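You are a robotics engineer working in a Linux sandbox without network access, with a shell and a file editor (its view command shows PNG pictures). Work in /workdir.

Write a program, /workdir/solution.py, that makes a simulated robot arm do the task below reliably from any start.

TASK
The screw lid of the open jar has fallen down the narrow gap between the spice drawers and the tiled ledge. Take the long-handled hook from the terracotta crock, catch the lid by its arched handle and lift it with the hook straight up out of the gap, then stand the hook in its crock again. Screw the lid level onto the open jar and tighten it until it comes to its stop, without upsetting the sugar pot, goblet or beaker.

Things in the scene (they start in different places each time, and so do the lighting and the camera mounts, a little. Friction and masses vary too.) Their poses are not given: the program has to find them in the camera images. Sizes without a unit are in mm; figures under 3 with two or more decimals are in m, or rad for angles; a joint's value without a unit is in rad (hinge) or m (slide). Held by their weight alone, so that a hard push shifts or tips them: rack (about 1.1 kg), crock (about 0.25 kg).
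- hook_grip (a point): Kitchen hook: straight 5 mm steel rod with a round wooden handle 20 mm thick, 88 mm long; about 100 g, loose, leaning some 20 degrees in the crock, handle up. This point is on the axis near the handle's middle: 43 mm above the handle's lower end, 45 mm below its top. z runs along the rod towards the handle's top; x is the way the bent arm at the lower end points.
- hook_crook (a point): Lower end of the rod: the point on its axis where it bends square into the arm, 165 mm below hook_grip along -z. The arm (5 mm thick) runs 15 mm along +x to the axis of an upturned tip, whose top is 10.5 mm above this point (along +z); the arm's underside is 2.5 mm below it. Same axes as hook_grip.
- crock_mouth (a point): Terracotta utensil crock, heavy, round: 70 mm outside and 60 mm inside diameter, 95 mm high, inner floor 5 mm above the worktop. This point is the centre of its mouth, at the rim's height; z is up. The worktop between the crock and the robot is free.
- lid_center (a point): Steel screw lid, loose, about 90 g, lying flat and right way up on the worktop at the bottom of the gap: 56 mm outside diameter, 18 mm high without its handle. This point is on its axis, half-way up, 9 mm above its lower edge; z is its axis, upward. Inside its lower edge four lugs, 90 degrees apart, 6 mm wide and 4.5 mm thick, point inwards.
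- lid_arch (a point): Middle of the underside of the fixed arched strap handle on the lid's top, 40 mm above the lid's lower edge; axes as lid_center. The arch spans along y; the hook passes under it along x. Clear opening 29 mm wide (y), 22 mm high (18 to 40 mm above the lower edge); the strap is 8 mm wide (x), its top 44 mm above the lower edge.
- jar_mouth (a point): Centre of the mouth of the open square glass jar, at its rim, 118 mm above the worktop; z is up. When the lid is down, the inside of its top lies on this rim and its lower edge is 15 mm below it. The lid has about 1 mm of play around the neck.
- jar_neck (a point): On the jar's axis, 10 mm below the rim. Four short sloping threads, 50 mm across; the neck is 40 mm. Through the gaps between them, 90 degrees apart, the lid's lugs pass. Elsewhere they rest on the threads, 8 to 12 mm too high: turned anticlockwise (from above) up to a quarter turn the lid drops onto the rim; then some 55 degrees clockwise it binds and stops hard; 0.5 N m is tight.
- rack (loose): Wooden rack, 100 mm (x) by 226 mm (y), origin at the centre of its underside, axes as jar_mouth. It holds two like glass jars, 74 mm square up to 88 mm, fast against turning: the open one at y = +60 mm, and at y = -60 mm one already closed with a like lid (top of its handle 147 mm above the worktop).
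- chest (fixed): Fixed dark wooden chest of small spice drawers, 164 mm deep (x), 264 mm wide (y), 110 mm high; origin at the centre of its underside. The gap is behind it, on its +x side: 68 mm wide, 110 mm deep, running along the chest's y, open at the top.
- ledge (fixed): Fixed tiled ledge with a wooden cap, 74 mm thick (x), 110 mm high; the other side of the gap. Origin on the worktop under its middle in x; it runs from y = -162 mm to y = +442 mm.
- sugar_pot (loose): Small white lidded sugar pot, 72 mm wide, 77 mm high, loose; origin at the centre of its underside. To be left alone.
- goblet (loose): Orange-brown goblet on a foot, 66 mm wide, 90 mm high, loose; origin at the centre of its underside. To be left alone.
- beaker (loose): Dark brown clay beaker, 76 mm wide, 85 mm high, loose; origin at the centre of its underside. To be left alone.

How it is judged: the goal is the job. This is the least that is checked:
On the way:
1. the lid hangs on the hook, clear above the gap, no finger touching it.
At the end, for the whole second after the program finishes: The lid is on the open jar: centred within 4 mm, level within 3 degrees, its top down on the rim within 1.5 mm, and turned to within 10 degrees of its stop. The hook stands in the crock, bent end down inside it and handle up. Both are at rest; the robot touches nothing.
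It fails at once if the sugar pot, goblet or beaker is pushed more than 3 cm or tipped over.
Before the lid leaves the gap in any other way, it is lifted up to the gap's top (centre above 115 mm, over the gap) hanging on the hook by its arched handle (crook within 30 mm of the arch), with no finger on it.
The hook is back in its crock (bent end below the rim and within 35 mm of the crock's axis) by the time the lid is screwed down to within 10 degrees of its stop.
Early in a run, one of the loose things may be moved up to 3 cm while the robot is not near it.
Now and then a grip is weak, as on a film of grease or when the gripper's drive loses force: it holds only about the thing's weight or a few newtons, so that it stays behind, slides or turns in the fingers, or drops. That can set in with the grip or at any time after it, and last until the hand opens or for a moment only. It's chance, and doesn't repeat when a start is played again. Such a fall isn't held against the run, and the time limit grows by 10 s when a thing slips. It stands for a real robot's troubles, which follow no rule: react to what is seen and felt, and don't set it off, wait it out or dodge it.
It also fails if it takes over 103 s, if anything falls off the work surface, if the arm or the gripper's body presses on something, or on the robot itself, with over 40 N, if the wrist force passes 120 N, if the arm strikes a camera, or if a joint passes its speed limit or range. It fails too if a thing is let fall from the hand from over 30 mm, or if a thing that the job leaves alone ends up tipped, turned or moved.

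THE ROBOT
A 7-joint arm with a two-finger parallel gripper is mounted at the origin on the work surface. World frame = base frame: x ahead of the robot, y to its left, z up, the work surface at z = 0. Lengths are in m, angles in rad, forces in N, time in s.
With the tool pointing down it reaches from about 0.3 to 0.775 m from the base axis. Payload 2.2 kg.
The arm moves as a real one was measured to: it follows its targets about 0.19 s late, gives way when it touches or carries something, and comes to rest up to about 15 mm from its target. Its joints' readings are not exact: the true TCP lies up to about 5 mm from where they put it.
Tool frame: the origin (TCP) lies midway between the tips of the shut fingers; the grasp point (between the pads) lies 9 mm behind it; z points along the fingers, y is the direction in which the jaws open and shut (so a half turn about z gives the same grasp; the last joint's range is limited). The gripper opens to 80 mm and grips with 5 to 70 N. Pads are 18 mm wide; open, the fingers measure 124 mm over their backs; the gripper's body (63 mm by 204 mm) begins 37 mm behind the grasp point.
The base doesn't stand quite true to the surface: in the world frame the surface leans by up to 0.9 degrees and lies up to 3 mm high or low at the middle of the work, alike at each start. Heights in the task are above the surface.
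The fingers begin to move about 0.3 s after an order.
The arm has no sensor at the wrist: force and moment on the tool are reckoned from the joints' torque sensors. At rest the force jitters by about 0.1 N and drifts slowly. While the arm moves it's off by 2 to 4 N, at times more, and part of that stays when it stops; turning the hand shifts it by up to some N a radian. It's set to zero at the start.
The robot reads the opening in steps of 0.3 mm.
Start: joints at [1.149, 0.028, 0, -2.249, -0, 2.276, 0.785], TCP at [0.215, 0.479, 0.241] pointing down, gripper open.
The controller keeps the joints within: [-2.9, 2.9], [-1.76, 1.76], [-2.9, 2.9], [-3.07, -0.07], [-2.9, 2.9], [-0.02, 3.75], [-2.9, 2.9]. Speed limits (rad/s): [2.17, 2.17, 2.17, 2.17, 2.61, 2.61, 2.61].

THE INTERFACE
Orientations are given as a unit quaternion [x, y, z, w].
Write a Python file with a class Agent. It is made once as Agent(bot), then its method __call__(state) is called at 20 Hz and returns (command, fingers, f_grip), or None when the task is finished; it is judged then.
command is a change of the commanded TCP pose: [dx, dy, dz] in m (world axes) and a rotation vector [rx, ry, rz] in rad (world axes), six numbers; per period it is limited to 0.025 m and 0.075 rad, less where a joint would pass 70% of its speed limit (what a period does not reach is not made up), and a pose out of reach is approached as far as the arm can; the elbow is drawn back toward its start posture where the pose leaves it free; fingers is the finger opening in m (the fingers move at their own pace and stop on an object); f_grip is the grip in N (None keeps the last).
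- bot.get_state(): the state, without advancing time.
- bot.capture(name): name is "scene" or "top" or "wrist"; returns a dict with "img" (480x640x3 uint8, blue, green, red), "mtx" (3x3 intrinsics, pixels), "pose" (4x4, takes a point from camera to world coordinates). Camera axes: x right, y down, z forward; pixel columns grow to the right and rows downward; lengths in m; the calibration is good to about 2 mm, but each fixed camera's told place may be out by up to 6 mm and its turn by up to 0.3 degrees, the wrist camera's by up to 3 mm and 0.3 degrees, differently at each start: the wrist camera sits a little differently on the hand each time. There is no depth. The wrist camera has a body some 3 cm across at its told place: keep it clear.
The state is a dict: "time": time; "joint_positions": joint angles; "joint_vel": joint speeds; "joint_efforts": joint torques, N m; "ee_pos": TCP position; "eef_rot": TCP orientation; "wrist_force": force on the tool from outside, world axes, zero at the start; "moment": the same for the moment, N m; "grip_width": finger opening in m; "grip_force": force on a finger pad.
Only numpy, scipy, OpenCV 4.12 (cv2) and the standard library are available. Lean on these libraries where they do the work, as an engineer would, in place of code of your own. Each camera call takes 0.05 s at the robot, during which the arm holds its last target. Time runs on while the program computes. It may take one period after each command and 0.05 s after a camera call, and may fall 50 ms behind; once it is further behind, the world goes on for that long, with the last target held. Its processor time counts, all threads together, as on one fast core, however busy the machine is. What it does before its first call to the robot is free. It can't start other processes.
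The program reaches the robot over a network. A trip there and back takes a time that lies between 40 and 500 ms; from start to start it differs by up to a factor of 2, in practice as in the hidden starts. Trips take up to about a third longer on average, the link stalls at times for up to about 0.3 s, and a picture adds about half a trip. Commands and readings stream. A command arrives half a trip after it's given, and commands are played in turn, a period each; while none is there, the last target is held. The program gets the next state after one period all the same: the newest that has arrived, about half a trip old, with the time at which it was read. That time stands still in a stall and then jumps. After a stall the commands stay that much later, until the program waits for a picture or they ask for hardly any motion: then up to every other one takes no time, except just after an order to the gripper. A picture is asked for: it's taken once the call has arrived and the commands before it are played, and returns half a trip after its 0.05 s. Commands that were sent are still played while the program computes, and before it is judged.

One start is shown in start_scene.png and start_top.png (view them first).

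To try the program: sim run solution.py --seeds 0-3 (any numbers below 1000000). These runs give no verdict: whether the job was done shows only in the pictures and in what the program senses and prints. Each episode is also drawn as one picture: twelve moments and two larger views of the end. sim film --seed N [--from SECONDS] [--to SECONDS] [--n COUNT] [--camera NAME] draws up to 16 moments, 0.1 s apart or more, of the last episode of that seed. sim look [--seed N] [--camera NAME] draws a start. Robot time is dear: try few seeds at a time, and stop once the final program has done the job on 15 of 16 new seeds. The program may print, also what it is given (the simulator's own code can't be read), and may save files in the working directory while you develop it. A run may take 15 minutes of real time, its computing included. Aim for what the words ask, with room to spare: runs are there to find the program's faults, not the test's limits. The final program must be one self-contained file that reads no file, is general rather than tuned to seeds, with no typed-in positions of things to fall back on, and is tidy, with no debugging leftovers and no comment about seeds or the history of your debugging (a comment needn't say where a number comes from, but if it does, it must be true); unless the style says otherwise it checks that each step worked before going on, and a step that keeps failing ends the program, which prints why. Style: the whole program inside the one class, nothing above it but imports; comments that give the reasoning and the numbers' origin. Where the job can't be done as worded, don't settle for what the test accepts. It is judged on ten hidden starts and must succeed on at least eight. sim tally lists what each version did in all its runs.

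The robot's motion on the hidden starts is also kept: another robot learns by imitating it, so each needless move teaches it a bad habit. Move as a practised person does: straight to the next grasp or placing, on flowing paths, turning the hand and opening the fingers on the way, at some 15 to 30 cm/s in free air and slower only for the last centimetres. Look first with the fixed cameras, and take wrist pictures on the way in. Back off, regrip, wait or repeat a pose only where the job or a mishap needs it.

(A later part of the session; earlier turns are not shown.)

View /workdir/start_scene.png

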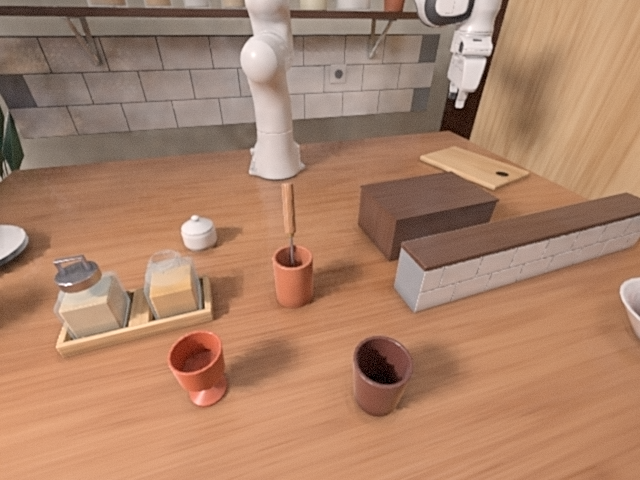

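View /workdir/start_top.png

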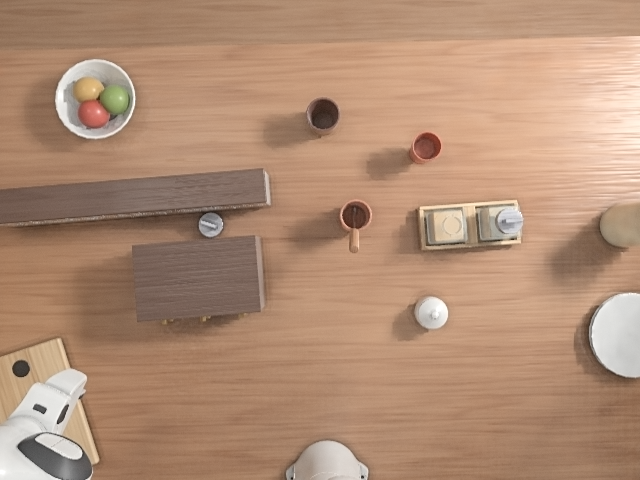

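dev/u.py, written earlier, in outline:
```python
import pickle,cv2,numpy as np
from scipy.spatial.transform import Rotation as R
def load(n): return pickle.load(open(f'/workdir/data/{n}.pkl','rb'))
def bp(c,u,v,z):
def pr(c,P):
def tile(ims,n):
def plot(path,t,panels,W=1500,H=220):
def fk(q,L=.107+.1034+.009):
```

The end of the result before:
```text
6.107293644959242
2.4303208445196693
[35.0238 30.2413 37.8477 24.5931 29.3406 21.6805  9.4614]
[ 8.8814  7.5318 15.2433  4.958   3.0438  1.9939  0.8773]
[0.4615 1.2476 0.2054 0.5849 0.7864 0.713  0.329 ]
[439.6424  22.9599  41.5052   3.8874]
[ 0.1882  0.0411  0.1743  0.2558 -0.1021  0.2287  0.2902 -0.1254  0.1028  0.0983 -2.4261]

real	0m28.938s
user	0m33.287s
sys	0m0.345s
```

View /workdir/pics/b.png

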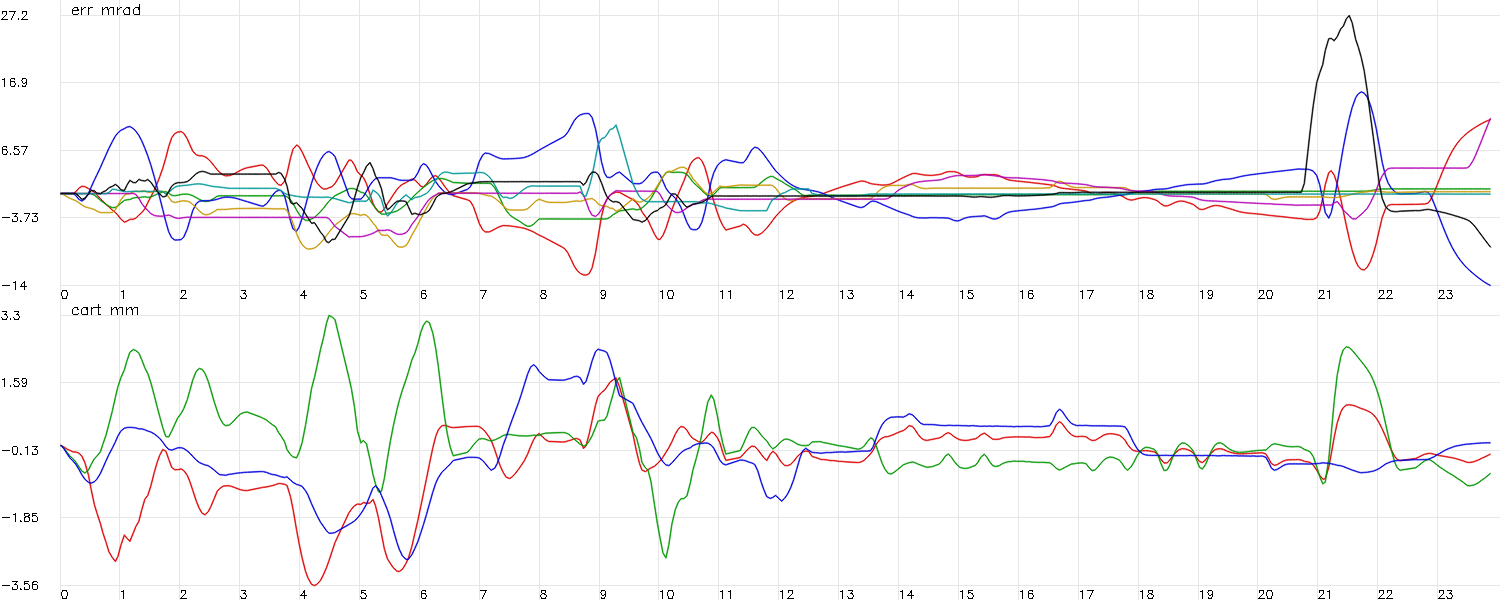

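```bash
cd /workdir/dev; cat > plant.py <<'E'
from u import *
class Plant:
    def __init__(s,q,trip=.1,seed=0,x=None):
        x=np.load('/workdir/dev/arm.npy') if x is None else x; g=np.random.default_rng(seed)
        s.Kq=np.exp(x[:7]);s.Dq=np.array([4,6,5,5,3,2,1.])*1.2;s.Fc=np.exp(x[14:21])*g.uniform(.75,1.25,7)
        kx,kr,dx,dr=np.exp(x[21:25]);s.KX=np.diag([kx]*3+[kr]*3);s.DX=np.diag([dx]*3+[dr]*3)
        s.bias=g.normal(0,.15,7);s.dm=g.uniform(-3,0)
        s.q=np.array(q,float);s.qc=s.q.copy();s.v=np.zeros(7);s.fr=np.zeros(7);s.t=0;s.T=[0];s.Q=[s.qc.copy()];s.tau=trip+.1
        p,Rm,_=fk(s.q,.2192);s.p=p;s.r=R.from_matrix(Rm);s.g=g
    def state(s):
        p,Rm,_=fk(s.q+s.g.normal(0,2e-5,7),.2192)
        return dict(time=s.t,joint_positions=s.q.copy(),joint_vel=s.v+s.g.normal(0,.002,7),ee_pos=p,eef_rot=R.from_matrix(Rm).as_quat(),wrist_force=np.zeros(3),moment=np.zeros(3),grip_width=.08,grip_force=0)
    def step(s,c):
        s.p=s.p+c[:3];s.r=R.from_rotvec(c[3:])*s.r
        for it in range(2):
            p,Rm,J=fk(s.qc,.2192);e=np.r_[s.p-p,(s.r*R.from_matrix(Rm).inv()).as_rotvec()];Ji=np.linalg.pinv(J);s.qc=s.qc+Ji@e
            if it==0:s.qc+=.045*(np.eye(7)-Ji@J)[:,2]*(-s.qc[2])
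        s.T.append(s.t+1e-6);s.Q.append(s.qc.copy());dt=.01
        J=fk(s.q,.125)[2];K=J.T@s.KX@J+np.diag(s.Kq);D=J.T@s.DX@J+np.diag(s.Dq);M=mass(s.q);Ai=np.linalg.inv(M/dt+D+K*dt);Q=np.array(s.Q[-20:])
        for n in range(5):
            qc=np.array([np.interp(s.t-s.tau,s.T[-20:],Q[:,j]) for j in range(7)])
            v=Ai@(M@s.v/dt+K@(qc-s.q)+s.bias+s.dm*J[2]-s.fr)
            for it in range(8):
                for j in range(7):
                    f=np.clip(s.fr[j]+v[j]/Ai[j,j],-s.Fc[j],s.Fc[j]);v-=Ai[:,j]*(f-s.fr[j]);s.fr[j]=f
            s.v=v;s.q=s.q+v*dt;s.t+=dt
E
cat > servo.py <<'E'
from plant import *
import sys
def down(psi): return R.from_euler('z',psi,degrees=True)*R.from_euler('x',np.pi)
def tw(p,r,p0,r0): return np.r_[p-p0,(r*r0.inv()).as_rotvec()]
Kq=np.diag([35,30,38,25,30,22,9.5]);KX=np.diag([440]*3+[20]*3);FC=np.array([.45,1.2,.3,.6,.75,.7,.33])
def trial(P,seed,trip,tip,show=False):
    pl=Plant([.3,.15,0,-2.0,0,2.15,.785],trip,seed);st=pl.state()
    p=st['ee_pos'];r=R.from_quat(st['eef_rot']);p=p+r.apply([0,0,tip])
    refs=[];marks=[]
    def go(d,psi,T,hold):
        nonlocal p,r
        n=int(T*20);dr=(down(psi)*r.inv()).as_rotvec()
        for i in range(1,n+1):
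            u=i/n;u=u*u*(3-2*u);refs.append((p+np.array(d)*u,R.from_rotvec(dr*u)*r))
        p,r=refs[-1];refs.extend([refs[-1]]*int(hold*20));marks.append(len(refs)-1)
    g=np.random.default_rng(seed);a=g.uniform(0,6.28);psi=g.uniform(-50,100);u=np.array([np.cos(a),np.sin(a),0])
    go([.05,.2*g.choice([-1,1]),.03],psi,1.5,.4);go([.004,-.003,-.09],psi,1.2,.4);go([0.002,-.002,-.02],psi,.8,.5);go([0,0,.005],psi,.3,.5);go(u*.02,psi,.8,.5);go([0,0,0],psi,.1,1.5)
    cp,cr=pl.p,pl.r;I=np.zeros(6);ff=np.zeros(7);E=[];C=[];mp,mr=refs[0];N=(trip+.1)/.05
    for i,(p,r) in enumerate(refs):
        st=pl.state();rm=R.from_quat(st['eef_rot']);pm=st['ee_pos']+rm.apply([0,0,tip])
        d=refs[max(0,i-int(round(N)))];vm=tw(*d,mp,mr)*P['a'];mp=mp+vm[:3];mr=R.from_rotvec(vm[3:])*mr;vm/=.05
        e=tw(mp,mr,pm,rm);w=np.array([1,1,1,.1,.1,.1])**2
        e=e-vm*np.clip((e*w)@vm/((vm*w)@vm+1e-9),-.05,.05)
        J=fk(st['joint_positions'],.2192+tip)[2];Jf=fk(st['joint_positions'],.125)[2];Ji=np.linalg.pinv(J)
        v=tw(p,r,*refs[max(i-1,0)])/.05
        sp=np.sqrt((vm*w)@vm)
        I+=.05*e*np.r_[[P['ki']]*3,[P['kr']]*3]/(1+(sp/P['vs'])**2)
        ff+=P['b']*(P['f']*FC*np.tanh((Ji@(e+P['T']*v))/P['eps'])-ff)
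        o=I+P['kp']*e/(1+(sp/P['vs'])**2)+J@np.linalg.solve(Kq+Jf.T@KX@Jf,ff)
        nr=R.from_rotvec(o[3:])*r;np_=p+o[:3]-nr.apply([0,0,tip]);c=tw(np_,nr,cp,cr);cp,cr=np_,nr;pl.step(c)
        E.append(tw(pm,rm,p,r));C.append(o)
    E=np.array(E);C=np.array(C)
    if show: plot('../pics/b.png',np.arange(len(E))*.05,[('e',np.clip(E[:,:3]*1000,-6,6)),('er',np.clip(np.degrees(E[:,3:]),-2,2)),('o',C[:,:3]*1000),('or',np.degrees(C[:,3:]))])
    return np.r_[np.linalg.norm(E[marks,:3],axis=1)*1000,np.degrees(np.linalg.norm(E[marks[2],3:5]))]
def ev(P):
    r=np.array([trial(P,s,[.08,.12,.18][s%3],[0,.18][s%2]) for s in range(12)]);return np.sqrt((r**2).mean(0)),r.max(0)
if __name__=='__main__':
    from multiprocessing import Pool
    B=dict(a=.33,ki=1.5,kr=1.,vs=.1,b=.5,f=.7,T=.3,eps=.004,kp=0)
    V=[{},dict(f=0),dict(f=0,ki=2.5,kr=2),dict(f=0,ki=2.5,kr=2,kp=.4),dict(f=.5),dict(f=.9),dict(eps=.002),dict(eps=.008),dict(ki=1),dict(ki=2.2),dict(kr=.3),dict(kr=2),dict(b=1),dict(T=.1),dict(T=.8),dict(kp=.3),dict(vs=.04),dict(vs=.3),dict(a=.25),dict(a=.45)]
    np.set_printoptions(precision=2)
    for v,r in zip(V,Pool(4).map(ev,[{**B,**v} for v in V])): print(r[0],r[1],v)
E
export OMP_NUM_THREADS=1 OPENBLAS_NUM_THREADS=1; time python3 servo.py
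```

```text
[2.86 1.42 0.73 3.15 1.68 0.8  0.17] [4.02 2.71 1.32 4.48 2.95 1.59 0.25] {}
[4.33 2.92 1.25 4.1  3.43 0.75 0.23] [5.53 5.25 1.76 4.91 7.59 1.61 0.42] {'f': 0}
[4.39 2.72 3.23 2.46 3.63 2.8  0.34] [6.32 5.8  4.93 4.6  9.16 6.21 0.5 ] {'f': 0, 'ki': 2.5, 'kr': 2}
[3.99 1.95 1.69 3.2  3.4  1.56 0.22] [6.18 3.54 2.72 4.57 7.79 3.03 0.42] {'f': 0, 'ki': 2.5, 'kr': 2, 'kp': 0.4}
[3.25 1.89 0.68 3.73 2.12 0.69 0.17] [4.31 3.86 1.07 5.16 3.55 1.39 0.22] {'f': 0.5}
[2.58 1.28 0.83 2.5  1.33 0.8  0.15] [3.96 1.93 1.37 3.83 2.14 1.58 0.21] {'f': 0.9}
[2.84 1.36 0.73 2.95 1.57 0.78 0.14] [3.97 2.48 1.2  4.08 2.93 1.47 0.23] {'eps': 0.002}
[2.94 1.53 0.81 3.54 1.99 0.72 0.21] [4.07 2.97 1.42 5.05 3.72 1.68 0.27] {'eps': 0.008}
[3.13 1.56 0.94 3.15 1.64 0.82 0.17] [4.61 2.93 1.81 4.62 2.49 2.03 0.24] {'ki': 1}
[2.65 1.53 0.65 2.99 1.99 1.03 0.17] [3.42 2.86 0.93 4.28 4.02 1.79 0.25] {'ki': 2.2}
[2.83 1.49 0.68 3.11 1.69 0.86 0.31] [4.01 2.88 1.2  4.48 2.84 2.11 0.45] {'kr': 0.3}
[2.89 1.37 1.3  2.87 1.63 0.87 0.16] [4.02 2.3  2.19 3.87 2.53 1.57 0.26] {'kr': 2}
[2.74 1.58 0.89 3.36 1.66 0.76 0.18] [3.9  3.1  1.52 4.73 2.53 1.63 0.25] {'b': 1}
[2.81 2.13 0.96 3.73 1.83 0.83 0.17] [3.94 3.39 1.56 5.06 3.32 1.76 0.25] {'T': 0.1}
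[2.89 1.38 0.89 2.9  1.58 0.74 0.16] [4.04 2.56 1.42 4.25 3.   1.49 0.26] {'T': 0.8}
[2.62 1.28 0.84 2.75 1.45 0.81 0.19] [3.93 2.18 1.48 4.08 2.38 1.3  0.24] {'kp': 0.3}
[3.6  1.91 0.81 3.07 1.8  0.57 0.2 ] [5.05 3.69 1.44 4.34 2.95 1.33 0.27] {'vs': 0.04}
[2.75 1.59 0.89 3.04 1.68 0.88 0.18] [4.08 2.95 1.52 4.53 3.   1.76 0.25] {'vs': 0.3}
[2.6  1.54 1.56 2.69 1.75 0.46 0.17] [3.9  3.01 1.99 4.21 2.78 0.88 0.24] {'a': 0.25}
[3.32 1.94 0.88 3.36 1.83 1.12 0.17] [4.6  3.25 1.52 4.53 3.17 1.99 0.27] {'a': 0.45}

real	1m19.894s
user	4m36.831s
sys	0m0.352s
```

```bash
cd /workdir/dev; cat > v1.py <<'E'
from u import *
import time
from scipy.optimize import differential_evolution
class V:
    def digest(s,shot):
        lg=cv2.GaussianBlur(np.log(shot['img'].astype(np.float32)+20),(0,0),.8)
        f=cv2.transform(lg,np.array([[1/3,1/3,1/3],[1.5,0,-1.5],[0,-2,2]],np.float32))
        shot['f']=f;shot['gx']=cv2.Sobel(f,-1,1,0,scale=1/8);shot['gy']=cv2.Sobel(f,-1,0,1,scale=1/8)
        return shot
    def plan(s,view,centre,half,z,res):
        n=np.int32(np.array(half)/res);x0=np.array(centre[:2])-n*res
        P=view['mtx']@np.linalg.inv(view['pose'])[:3]@np.array([[0,res,x0[0]],[res,0,x0[1]],[0,0,z],[0,0,1]])
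        return cv2.warpPerspective(view['f'],P,(2*n[1]+1,2*n[0]+1),flags=cv2.INTER_LINEAR|cv2.WARP_INVERSE_MAP,borderMode=cv2.BORDER_REPLICATE),x0
    def locate(s,view,centre,half,z,res,mix,size,shape,yaws=(0,),n=1):
        im,x0=s.plan(view,centre,np.array(half)+size,z,res);im=im@np.float32(mix)
        k=int(size/res);X,Y=np.mgrid[-k:k+1,-k:k+1]*res;maps=[]
        for a in yaws:
            inn,out=shape(X*np.cos(a)+Y*np.sin(a),Y*np.cos(a)-X*np.sin(a))
            maps.append(cv2.matchTemplate(im,np.float32(inn/inn.sum()-out/out.sum()),cv2.TM_CCORR))
        maps=np.array(maps);best=maps.max(0);out=[]
        for _ in range(n):
            _,v,_,(j,i)=cv2.minMaxLoc(best);out.append((x0+(np.array([i,j])+k)*res,yaws[maps[:,i,j].argmax()],v));cv2.circle(best,(j,i),k,-9,-1)
        return out
def box(x,y,a,b): return np.maximum(abs(x)-a/2,abs(y)-b/2)
def chest(x,y):
    d=np.minimum(box(x+.116,y,.164,.264),box(x-.071,y,.074,.264+.1)+(abs(y)>.12))
    return (d<0)&(d>-.015),(d>0)&(d<.015)&((x<0)|(abs(y)<.12))
def disc(r,w): return lambda x,y:(np.hypot(x,y)<r,abs(np.hypot(x,y)-r-w/2)<w/2)
def rack(x,y):
    d=box(x,abs(y)-.06,.074,.074);return d<0,(d>0)&(d<.03)
if __name__=='__main__':
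  v=V();ims=[]
  for i in range(20):
    c=v.digest(load(f'start_{i}')['top']);t=time.process_time()
    C,H=(.5,0),(.28,.6)
    (g,a,sc),=v.locate(c,C,H,.11,.006,[-.5,1,0],.22,chest,np.radians(np.arange(-24,25,3)))
    t1=time.process_time()
    lid=v.locate(c,g,(.04,.16),.018,.002,[0,1,0],.036,disc(.028,.006),n=2)
    cr=v.locate(c,C,H,.095,.003,[0,0,1],.05,disc(.035,.012),n=4)
    rk=v.locate(c,C,H,.088,.005,[.5,1,0],.14,rack,np.radians(np.arange(-40,41,5)),n=2)
    print(i,g,np.degrees(a).round(),'%.2f'%sc,lid[0][0],np.array([l[2] for l in lid]),np.array([l[2] for l in cr]),np.array([l[2] for l in rk]),'%.3f %.3f'%(t1-t,time.process_time()-t1))
    im=c['img'].copy()
    def dot(p,z,col): cv2.circle(im,tuple(np.int32(pr(c,[*p,z]).round())),3,col,-1)
    for d in ([-.034,.132],[-.034,-.132],[-.198,.132],[-.198,-.132]): dot(g+R.from_euler('z',a).apply([*d,0])[:2],.11,(0,255,0))
    dot(lid[0][0],.018,(0,0,255))
    for k in cr[:3]: dot(k[0],.095,(255,0,0))
    for d in (.06,-.06): dot(rk[0][0]+R.from_euler('z',rk[0][1]).apply([0,d,0])[:2],.118,(255,0,255))
    ims.append(im[90:350,100:560])
  cv2.imwrite('../pics/a.png',tile(ims,4))
E
python3 v1.py
```

View /workdir/pics/a.png

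```text
0 [0.578 0.222] -6.0 0.15 [0.586 0.286] [0.4151 0.1445] [0.3919 0.1143 0.1045 0.1003] [0.5078 0.2855] 0.024 0.023
1 [0.566 0.312] 6.0 0.20 [0.57  0.256] [0.3317 0.0851] [0.3354 0.2177 0.1312 0.1191] [0.5525 0.2423] 0.020 0.021
2 [0.56  0.228] -6.0 0.21 [0.566 0.254] [0.4145 0.1068] [0.2763 0.2366 0.107  0.0948] [0.6808 0.3069] 0.020 0.021
3 [0.554 0.228] 0.0 0.09 [0.552 0.186] [0.3199 0.0273] [0.3725 0.2261 0.0923 0.0756] [0.5378 0.2151] 0.019 0.022
4 [0.584 0.246] -6.0 0.14 [0.588 0.254] [0.363  0.0711] [0.3452 0.2026 0.0984 0.0837] [0.5687 0.2316] 0.021 0.021
5 [0.584 0.276] 0.0 0.09 [0.584 0.342] [0.3517 0.0891] [0.415  0.3888 0.1276 0.0964] [0.4037 0.2428] 0.019 0.022
6 [0.566 0.24 ] 0.0 0.19 [0.568 0.192] [0.3674 0.0738] [0.3039 0.1964 0.1204 0.1059] [0.4303 0.2815] 0.019 0.022
7 [0.278 0.546] -24.0 0.06 [0.238 0.566] [0.2079 0.1253] [0.3879 0.3123 0.1216 0.0917] [0.4677 0.2388] 0.019 0.022
8 [0.23 0.6 ] 0.0 0.08 [0.232 0.564] [0.1991 0.1248] [0.4143 0.228  0.0964 0.0945] [0.4505 0.2658] 0.022 0.022
9 [0.59  0.234] 0.0 0.09 [0.59  0.244] [0.3564 0.0742] [0.4008 0.2632 0.1086 0.099 ] [0.4988 0.2473] 0.021 0.021
10 [0.59  0.222] -6.0 0.16 [0.594 0.286] [0.3736 0.0791] [0.3722 0.1841 0.0979 0.0949] [0.5478 0.2594] 0.022 0.023
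11 [0.542 0.246] -6.0 0.21 [0.548 0.26 ] [0.4243 0.1276] [0.3244 0.1515 0.1195 0.1176] [0.6678 0.3064] 0.020 0.023
12 [0.56  0.288] -3.0 0.18 [0.564 0.334] [0.4087 0.1168] [0.3585 0.1942 0.1577 0.1535] [0.4859 0.2847] 0.024 0.022
13 [0.302 0.57 ] 21.0 0.07 [0.262 0.694] [0.1955 0.0567] [0.3048 0.1233 0.0818 0.0779] [0.3613 0.2429] 0.021 0.022
14 [0.584 0.246] 0.0 0.11 [0.578 0.272] [0.3298 0.0654] [0.408  0.2732 0.106  0.0979] [0.4246 0.2293] 0.021 0.022
15 [0.572 0.264] -6.0 0.09 [0.582 0.336] [0.3442 0.0732] [0.3233 0.2046 0.0744 0.0714] [0.392  0.2156] 0.022 0.023
16 [0.566 0.24 ] 0.0 0.13 [0.568 0.284] [0.4783 0.0927] [0.3414 0.2653 0.1467 0.1422] [0.4646 0.2353] 0.021 0.021
17 [0.542 0.228] 0.0 0.07 [0.576 0.172] [0.3141 0.0509] [0.3409 0.2148 0.0818 0.0738] [0.3784 0.2519] 0.020 0.022
18 [0.566 0.264] -6.0 0.13 [0.56  0.218] [0.3729 0.0903] [0.3893 0.2996 0.1018 0.0844] [0.5211 0.2445] 0.021 0.022
19 [0.566 0.282] -6.0 0.17 [0.572 0.34 ] [0.3828 0.0885] [0.3961 0.2531 0.0762 0.0761] [0.4313 0.2416] 0.022 0.022
```

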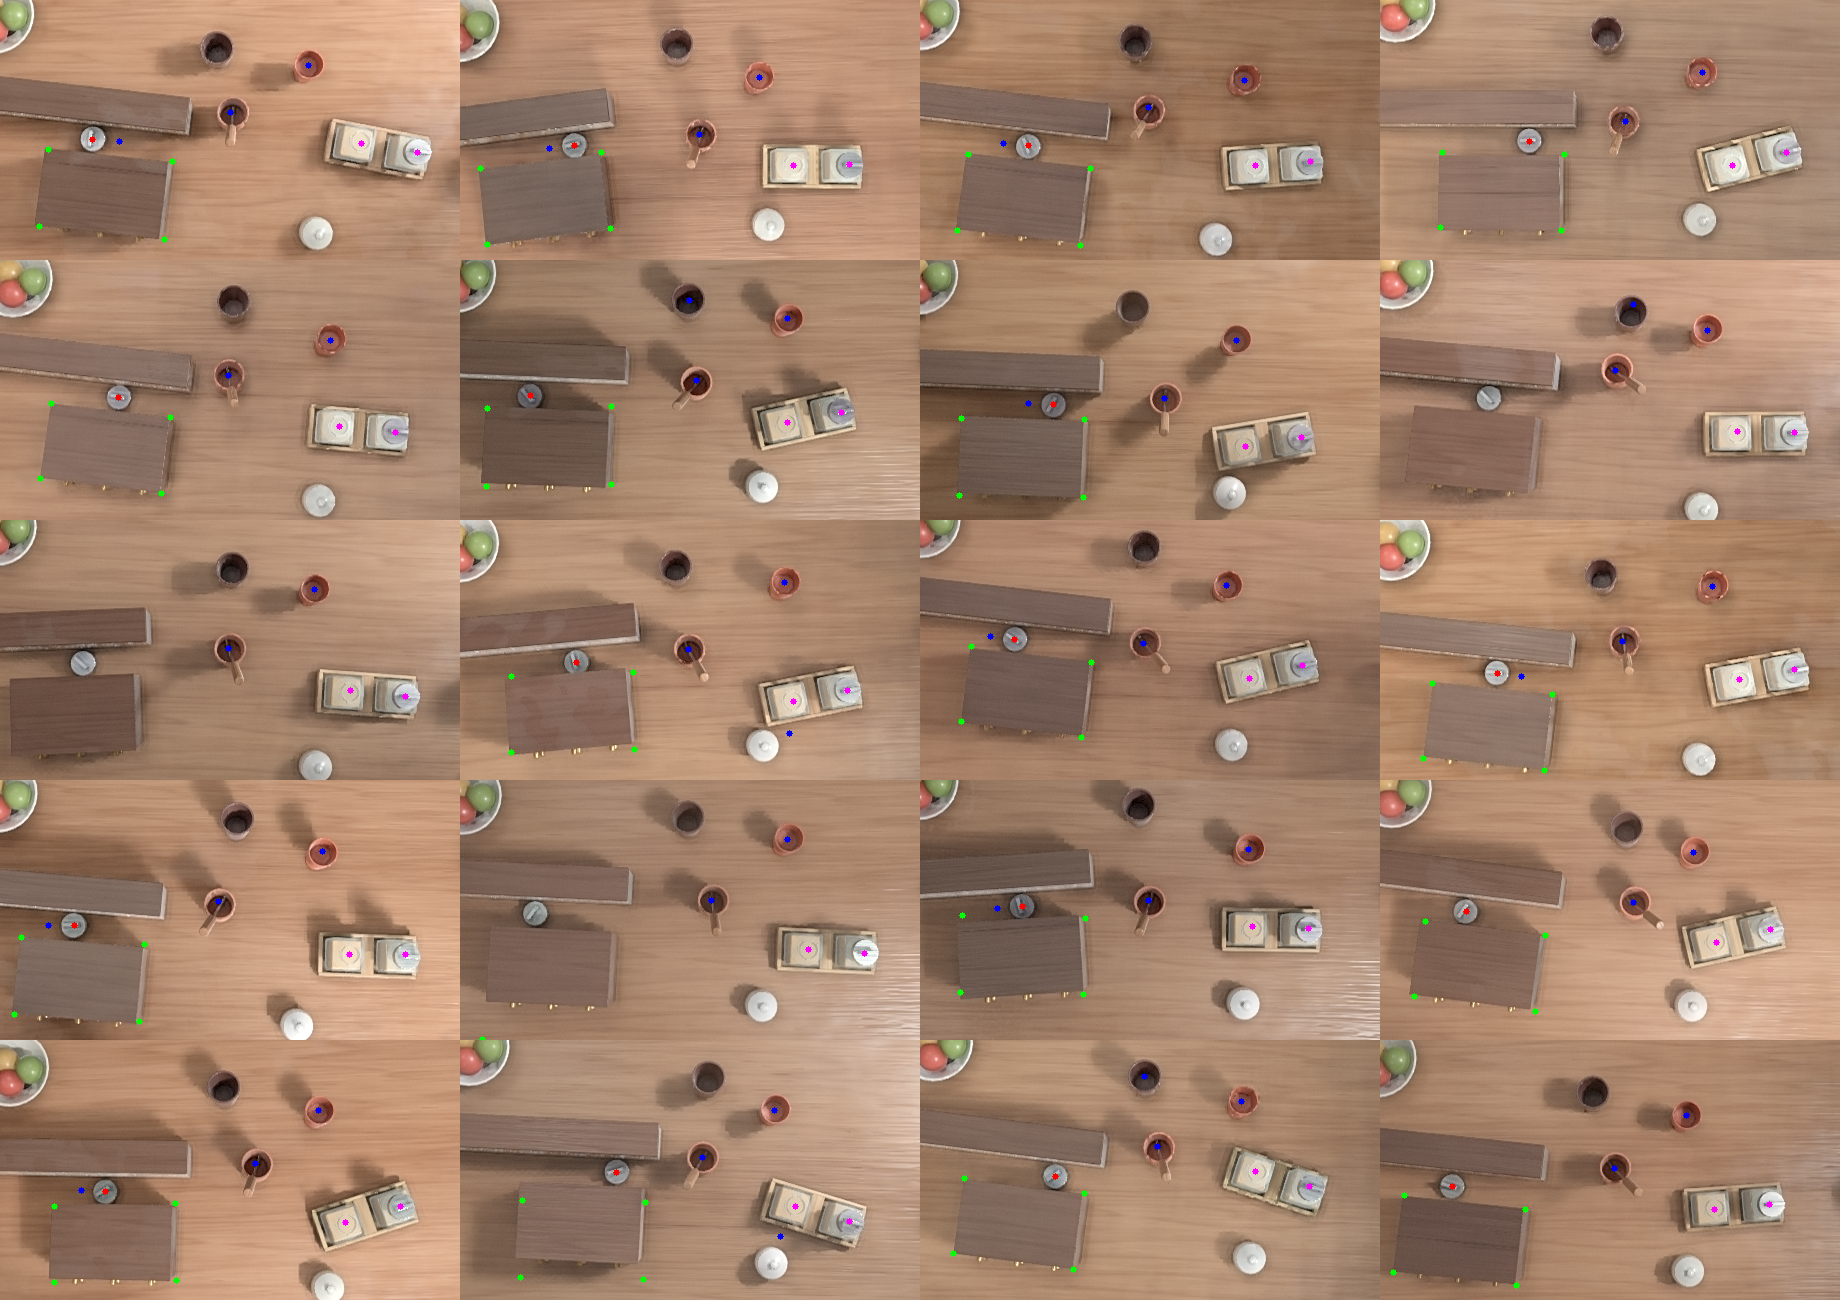

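```bash
cd /workdir/dev; cat > v2.py <<'E'
from v1 import *
def line(a,b,n):
    p=np.linspace(a,b,n+1);return np.stack([p[:-1],p[1:]],1)
def ring(r,z,n,a0=0,a1=2*np.pi):
    a=np.linspace(a0,a1,n+1);p=np.c_[r*np.cos(a),r*np.sin(a),z+0*a]/[np.cos((a1-a0)/n/2),np.cos((a1-a0)/n/2),1];return np.stack([p[:-1],p[1:]],1)
def rect(a,b,z,na,nb):
    c=np.array([[-a,-b,2*z],[a,-b,2*z],[a,b,2*z],[-a,b,2*z]])/2
    return np.vstack([line(c[i],c[(i+1)%4],[na,nb][i%2]) for i in range(4)])
def tube(a,b,r,eye,n):
    a,b=np.array(a,float),np.array(b,float);u=(b-a)/np.linalg.norm(b-a);e=eye-a;e-=u*(e@u);d=np.linalg.norm(e);e/=d
    k=r/d;s=np.cross(u,e)*r*np.sqrt(1-k*k);return np.vstack([line(a+e*r*k+s,b+e*r*k+s,n),line(b+e*r*k-s,a+e*r*k-s,n)])
def put(edges,rot,pos): return (edges.reshape(-1,3)@rot.as_matrix().transpose(0,2,1)+pos[:,None]).reshape(len(pos),-1,2,3)
def upright(edges): return lambda X: put(edges,R.from_euler('z',X[:,3:4]),X[:,:3])
def across(view,seg):
    P=(view['mtx']@np.linalg.inv(view['pose'])[:3]);q=np.float32(seg.reshape(-1,3)@P[:,:3].T+P[:,3]);q=(q[:,:2]/q[:,2:]).reshape(len(seg),-1,2,2)
    m=(q[:,:,0]+q[:,:,1])/2;t=q[:,:,1]-q[:,:,0];t/=np.hypot(t[...,:1],t[...,1:])+1e-9
    gx,gy=(cv2.remap(view[k],m,None,cv2.INTER_LINEAR) for k in('gx','gy'))
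    return gx*t[...,1:]-gy*t[...,:1],gx*t[...,:1]+gy*t[...,1:]
def strength(view,seg,soft=.03):
    n,t=across(view,seg);g=np.sqrt(np.einsum('...i,...i',n,n))-.7*np.sqrt(np.einsum('...i,...i',t,t))
    return g/(abs(g)+soft)
def fit(score,x0,span,gens=25,pop=40):
    x0,span=np.array(x0,float),np.array(span,float)
    init=x0+span*np.random.default_rng(0).uniform(-1,1,(pop,len(x0)));init[0]=x0
    r=differential_evolution(lambda X:-score(X.T),np.c_[x0-span,x0+span],init=init,maxiter=gens,tol=0,vectorized=True,updating='deferred',polish=False,rng=0,mutation=(.4,.9),recombination=.8)
    return r.x,-r.fun
def draw(im,view,seg,k=1,col=(0,255,0),o=(0,0)):
    for p in pr(view,seg.mean(1)): cv2.circle(im,tuple(np.int32(((p-o+.5)*k-.5)*16)),12,col,-1,cv2.LINE_AA,4)
CH=np.vstack([rect(.164,.264,.11,10,14)+[-.116,0,0],line([.034,-.12,.11],[.034,.12,.11],12),line([.108,-.12,.11],[.108,.12,.11],12)])
def hookpose(X):
    az,l=X[:,3],X[:,4];rot=R.from_euler('ZY',np.c_[az+np.pi,-l]);r=.0273-.0875*np.tan(l)
    return rot,X[:,:3]+np.c_[r*np.cos(az),r*np.sin(az),.0075+0*r]
def hookedges(eye,lo=0):
    return np.vstack([tube([0,0,lo],[0,0,.10],.0025,eye,8),tube([0,0,.124],[0,0,.208],.01,eye,12),ring(.01,.21,10)])
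CR=np.vstack([ring(.03,.095,24),ring(.035,.095,24)])
def fit_hook(view,x0,span,**k):
    rot,p=hookpose(np.array([x0]));E=hookedges(rot[0].inv().apply(view['pose'][:3,3]-p[0]),.02)
    m=lambda X:np.concatenate([CR+X[:,None,None,:3],put(E,*hookpose(X))],1)
    x,s=fit(lambda X:strength(view,m(X)).mean(1),x0,span,**k);return x,s,m(x[None])[0]
if __name__=='__main__':
  v=V();ims=[]
  for i in range(20):
    c=v.digest(load(f'start_{i}')['top']);t=time.process_time()
    C,H=(.5,0),(.28,.6)
    lids=v.locate(c,C,H,.018,.003,[0,1,0],.036,disc(.028,.007),n=4)
    A,Y=np.meshgrid(np.radians(np.arange(-30,31,1.5)),[-.006,0,.006])
    res=[]
    for p,_,sc in lids:
        X=np.c_[p[0]+Y.ravel(),p[1]+0*Y.ravel(),0*Y.ravel(),A.ravel()];W=np.vstack([line([x,-.06,.11],[x,.06,.11],8) for x in(-.198,-.034,.034,.108)])
        s=strength(c,upright(W)(X)).mean(1);res.append((s.max(),X[s.argmax()],sc))
    s0,x,_=max(res,key=lambda r:r[0]*r[2])
    def sc(X): return strength(c,upright(CH)(g(X))).mean(1)
    g=lambda X:np.c_[x[0]+X[:,0]*np.cos(x[3])-X[:,1]*np.sin(x[3]),x[1]+X[:,0]*np.sin(x[3])+X[:,1]*np.cos(x[3]),0*X[:,0],x[3]+X[:,2]]
    Y=np.arange(-.12,.12,.002);y=Y[sc(np.c_[0*Y,Y,0*Y]).argmax()]
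    xx,s=fit(sc,[0,y,0],[.005,.005,.03],gens=10);gx=g(xx[None])
    t1=time.process_time()
    im=cv2.resize(c['img'][110:350,100:400],None,fx=1.5,fy=1.5);o=np.array([100,110])
    draw(im,c,upright(CH)(gx)[0],1.5,o=o)
    cr=v.locate(c,C,H,.095,.003,[0,0,1],.05,disc(.035,.012),n=3);hs=[]
    for p,_,_ in cr:
        xr,sr=fit(lambda X:strength(c,CR+X[:,None,None]).mean(1),[*p,0],[.012,.012,1e-6],gens=8)
        A=np.radians(np.arange(0,360,3));X=np.c_[np.tile(xr,(120,1)),A,0*A+.42]
        E=np.vstack([line([0,r,a],[0,r,b],8) for r,a,b in[(.0025,.02,.1),(-.0025,.02,.1),(.01,.125,.205),(-.01,.125,.205)]])
        s_=strength(c,put(E,*hookpose(X))).mean(1);hs.append((s_.max(),sr,X[s_.argmax()]))
    h=max(hs,key=lambda h:h[0]+h[1])[2]
    h,sh,seg=fit_hook(c,h,[.003,.003,1e-6,.1,.12],gens=15);draw(im,c,seg,1.5,o=o)
    print(i,np.array([r[0] for r in res]).round(2),np.array([r[2] for r in res]).round(2),gx[0].round(3),'%.2f'%s,np.array([h[:2] for h in hs]).ravel().round(2),h[:2],np.degrees(h[3:]).round(1),'%.2f %.3f %.3f'%(sh,t1-t,time.process_time()-t1))
    ims.append(im)
  cv2.imwrite('../pics/a.png',tile(ims,4))
E
python3 v2.py
```

View /workdir/pics/a.png

```text
0 [0.64 0.35 0.25 0.38] [0.45 0.22 0.22 0.2 ] [ 0.579  0.232 -0.    -0.108] 0.68 [0.25 0.71 0.79 0.64 0.41 0.39] [ 0.6393 -0.0366] [173.9  26.9] 0.66 0.026 0.061
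1 [0.63 0.29 0.3  0.36] [0.35 0.21 0.2  0.19] [ 0.563  0.316 -0.     0.107] 0.69 [0.13 0.71 0.39 0.63 0.43 0.37] [ 0.5851 -0.0395] [162.   25.8] 0.62 0.025 0.060
2 [0.64 0.22 0.38 0.4 ] [0.44 0.22 0.22 0.22] [ 0.563  0.234 -0.    -0.097] 0.68 [0.26 0.71 0.65 0.73 0.42 0.33] [ 0.6453 -0.0252] [156.3  26.9] 0.66 0.025 0.058
3 [0.49 0.44 0.26 0.21] [0.34 0.2  0.17 0.17] [0.547 0.244 0.    0.075] 0.41 [0.19 0.71 0.54 0.65 0.23 0.33] [ 0.5983 -0.0316] [163.9  25.1] 0.61 0.023 0.061
4 [0.53 0.36 0.26 0.25] [0.38 0.2  0.2  0.19] [ 0.584  0.238 -0.    -0.154] 0.50 [0.25 0.67 0.54 0.62 0.2  0.34] [ 0.6348 -0.0066] [188.9  24.5] 0.59 0.026 0.063
5 [0.56 0.4  0.41 0.36] [0.37 0.19 0.19 0.18] [ 0.581  0.275  0.    -0.076] 0.62 [0.17 0.76 0.57 0.76 0.18 0.79] [ 0.6029 -0.0403] [143.9  24.5] 0.69 0.025 0.059
6 [0.67 0.43 0.33 0.31] [0.39 0.21 0.2  0.19] [ 0.569  0.242  0.    -0.023] 0.67 [0.39 0.76 0.7  0.73 0.37 0.41] [ 0.5825 -0.0668] [174.8  17.2] 0.69 0.027 0.061
7 [0.63 0.37 0.4  0.29] [0.35 0.22 0.17 0.17] [ 0.573  0.282  0.    -0.064] 0.60 [0.28 0.72 0.58 0.7  0.26 0.77] [ 0.6384 -0.0199] [222.9  22.9] 0.66 0.024 0.060
8 [0.63 0.45 0.31 0.28] [0.4  0.21 0.19 0.18] [0.561 0.305 0.    0.072] 0.72 [0.23 0.75 0.71 0.71 0.28 0.33] [ 0.5958 -0.0362] [193.   23.6] 0.69 0.024 0.061
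9 [0.59 0.31 0.39 0.26] [0.38 0.19 0.18 0.18] [0.591 0.256 0.    0.083] 0.64 [0.12 0.75 0.69 0.7  0.43 0.3 ] [ 0.6066 -0.0192] [204.   25.5] 0.69 0.025 0.059
10 [0.62 0.27 0.46 0.42] [0.4  0.21 0.2  0.19] [ 0.589  0.227  0.    -0.085] 0.67 [0.22 0.73 0.55 0.69 0.43 0.34] [ 0.5881 -0.0205] [217.   24.8] 0.64 0.024 0.062
11 [0.6  0.3  0.29 0.41] [0.45 0.24 0.24 0.23] [ 0.541  0.244 -0.    -0.081] 0.57 [0.19 0.65 0.67 0.65 0.39 0.32] [ 0.6155 -0.04  ] [184.4  24.9] 0.66 0.024 0.061
12 [0.74 0.35 0.4  0.26] [0.44 0.21 0.21 0.2 ] [ 0.558  0.289 -0.    -0.079] 0.73 [0.15 0.73 0.6  0.7  0.42 0.37] [ 0.6083 -0.0045] [153.5  25.3] 0.66 0.024 0.059
13 [0.57 0.45 0.38 0.39] [0.34 0.18 0.17 0.17] [ 0.586  0.28   0.    -0.101] 0.50 [0.22 0.72 0.58 0.68 0.36 0.32] [ 0.6174 -0.0661] [182.2  26.8] 0.65 0.025 0.119
14 [0.71 0.4  0.39 0.41] [0.35 0.18 0.18 0.18] [ 0.579  0.263 -0.     0.088] 0.71 [0.26 0.76 0.68 0.72 0.47 0.38] [ 0.5921 -0.0224] [165.4  24.5] 0.70 0.024 0.064
15 [0.61 0.33 0.39 0.31] [0.36 0.18 0.17 0.15] [ 0.576  0.276  0.    -0.106] 0.60 [0.15 0.74 0.66 0.69 0.24 0.3 ] [ 0.6048 -0.054 ] [221.2  27.3] 0.70 0.025 0.061
16 [0.71 0.36 0.36 0.24] [0.49 0.21 0.21 0.2 ] [ 0.568  0.245  0.    -0.038] 0.70 [0.23 0.73 0.75 0.7  0.49 0.38] [ 0.6181 -0.0732] [161.  26.] 0.69 0.024 0.067
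17 [0.62 0.4  0.32 0.32] [0.33 0.18 0.18 0.17] [ 0.578  0.234 -0.    -0.034] 0.64 [0.34 0.74 0.68 0.72 0.6  0.28] [ 0.6083 -0.0257] [154.6  20.2] 0.68 0.023 0.071
18 [0.62 0.33 0.32 0.25] [0.4  0.21 0.2  0.19] [ 0.565  0.268  0.    -0.095] 0.64 [0.14 0.72 0.45 0.67 0.22 0.79] [ 0.6286 -0.022 ] [195.3  26.8] 0.61 0.024 0.062
19 [0.61 0.3  0.37 0.37] [0.4  0.19 0.19 0.18] [ 0.567  0.285 -0.    -0.103] 0.66 [0.24 0.74 0.69 0.7  0.36 0.39] [ 0.6113 -0.0361] [217.3  27.4] 0.68 0.025 0.076
```

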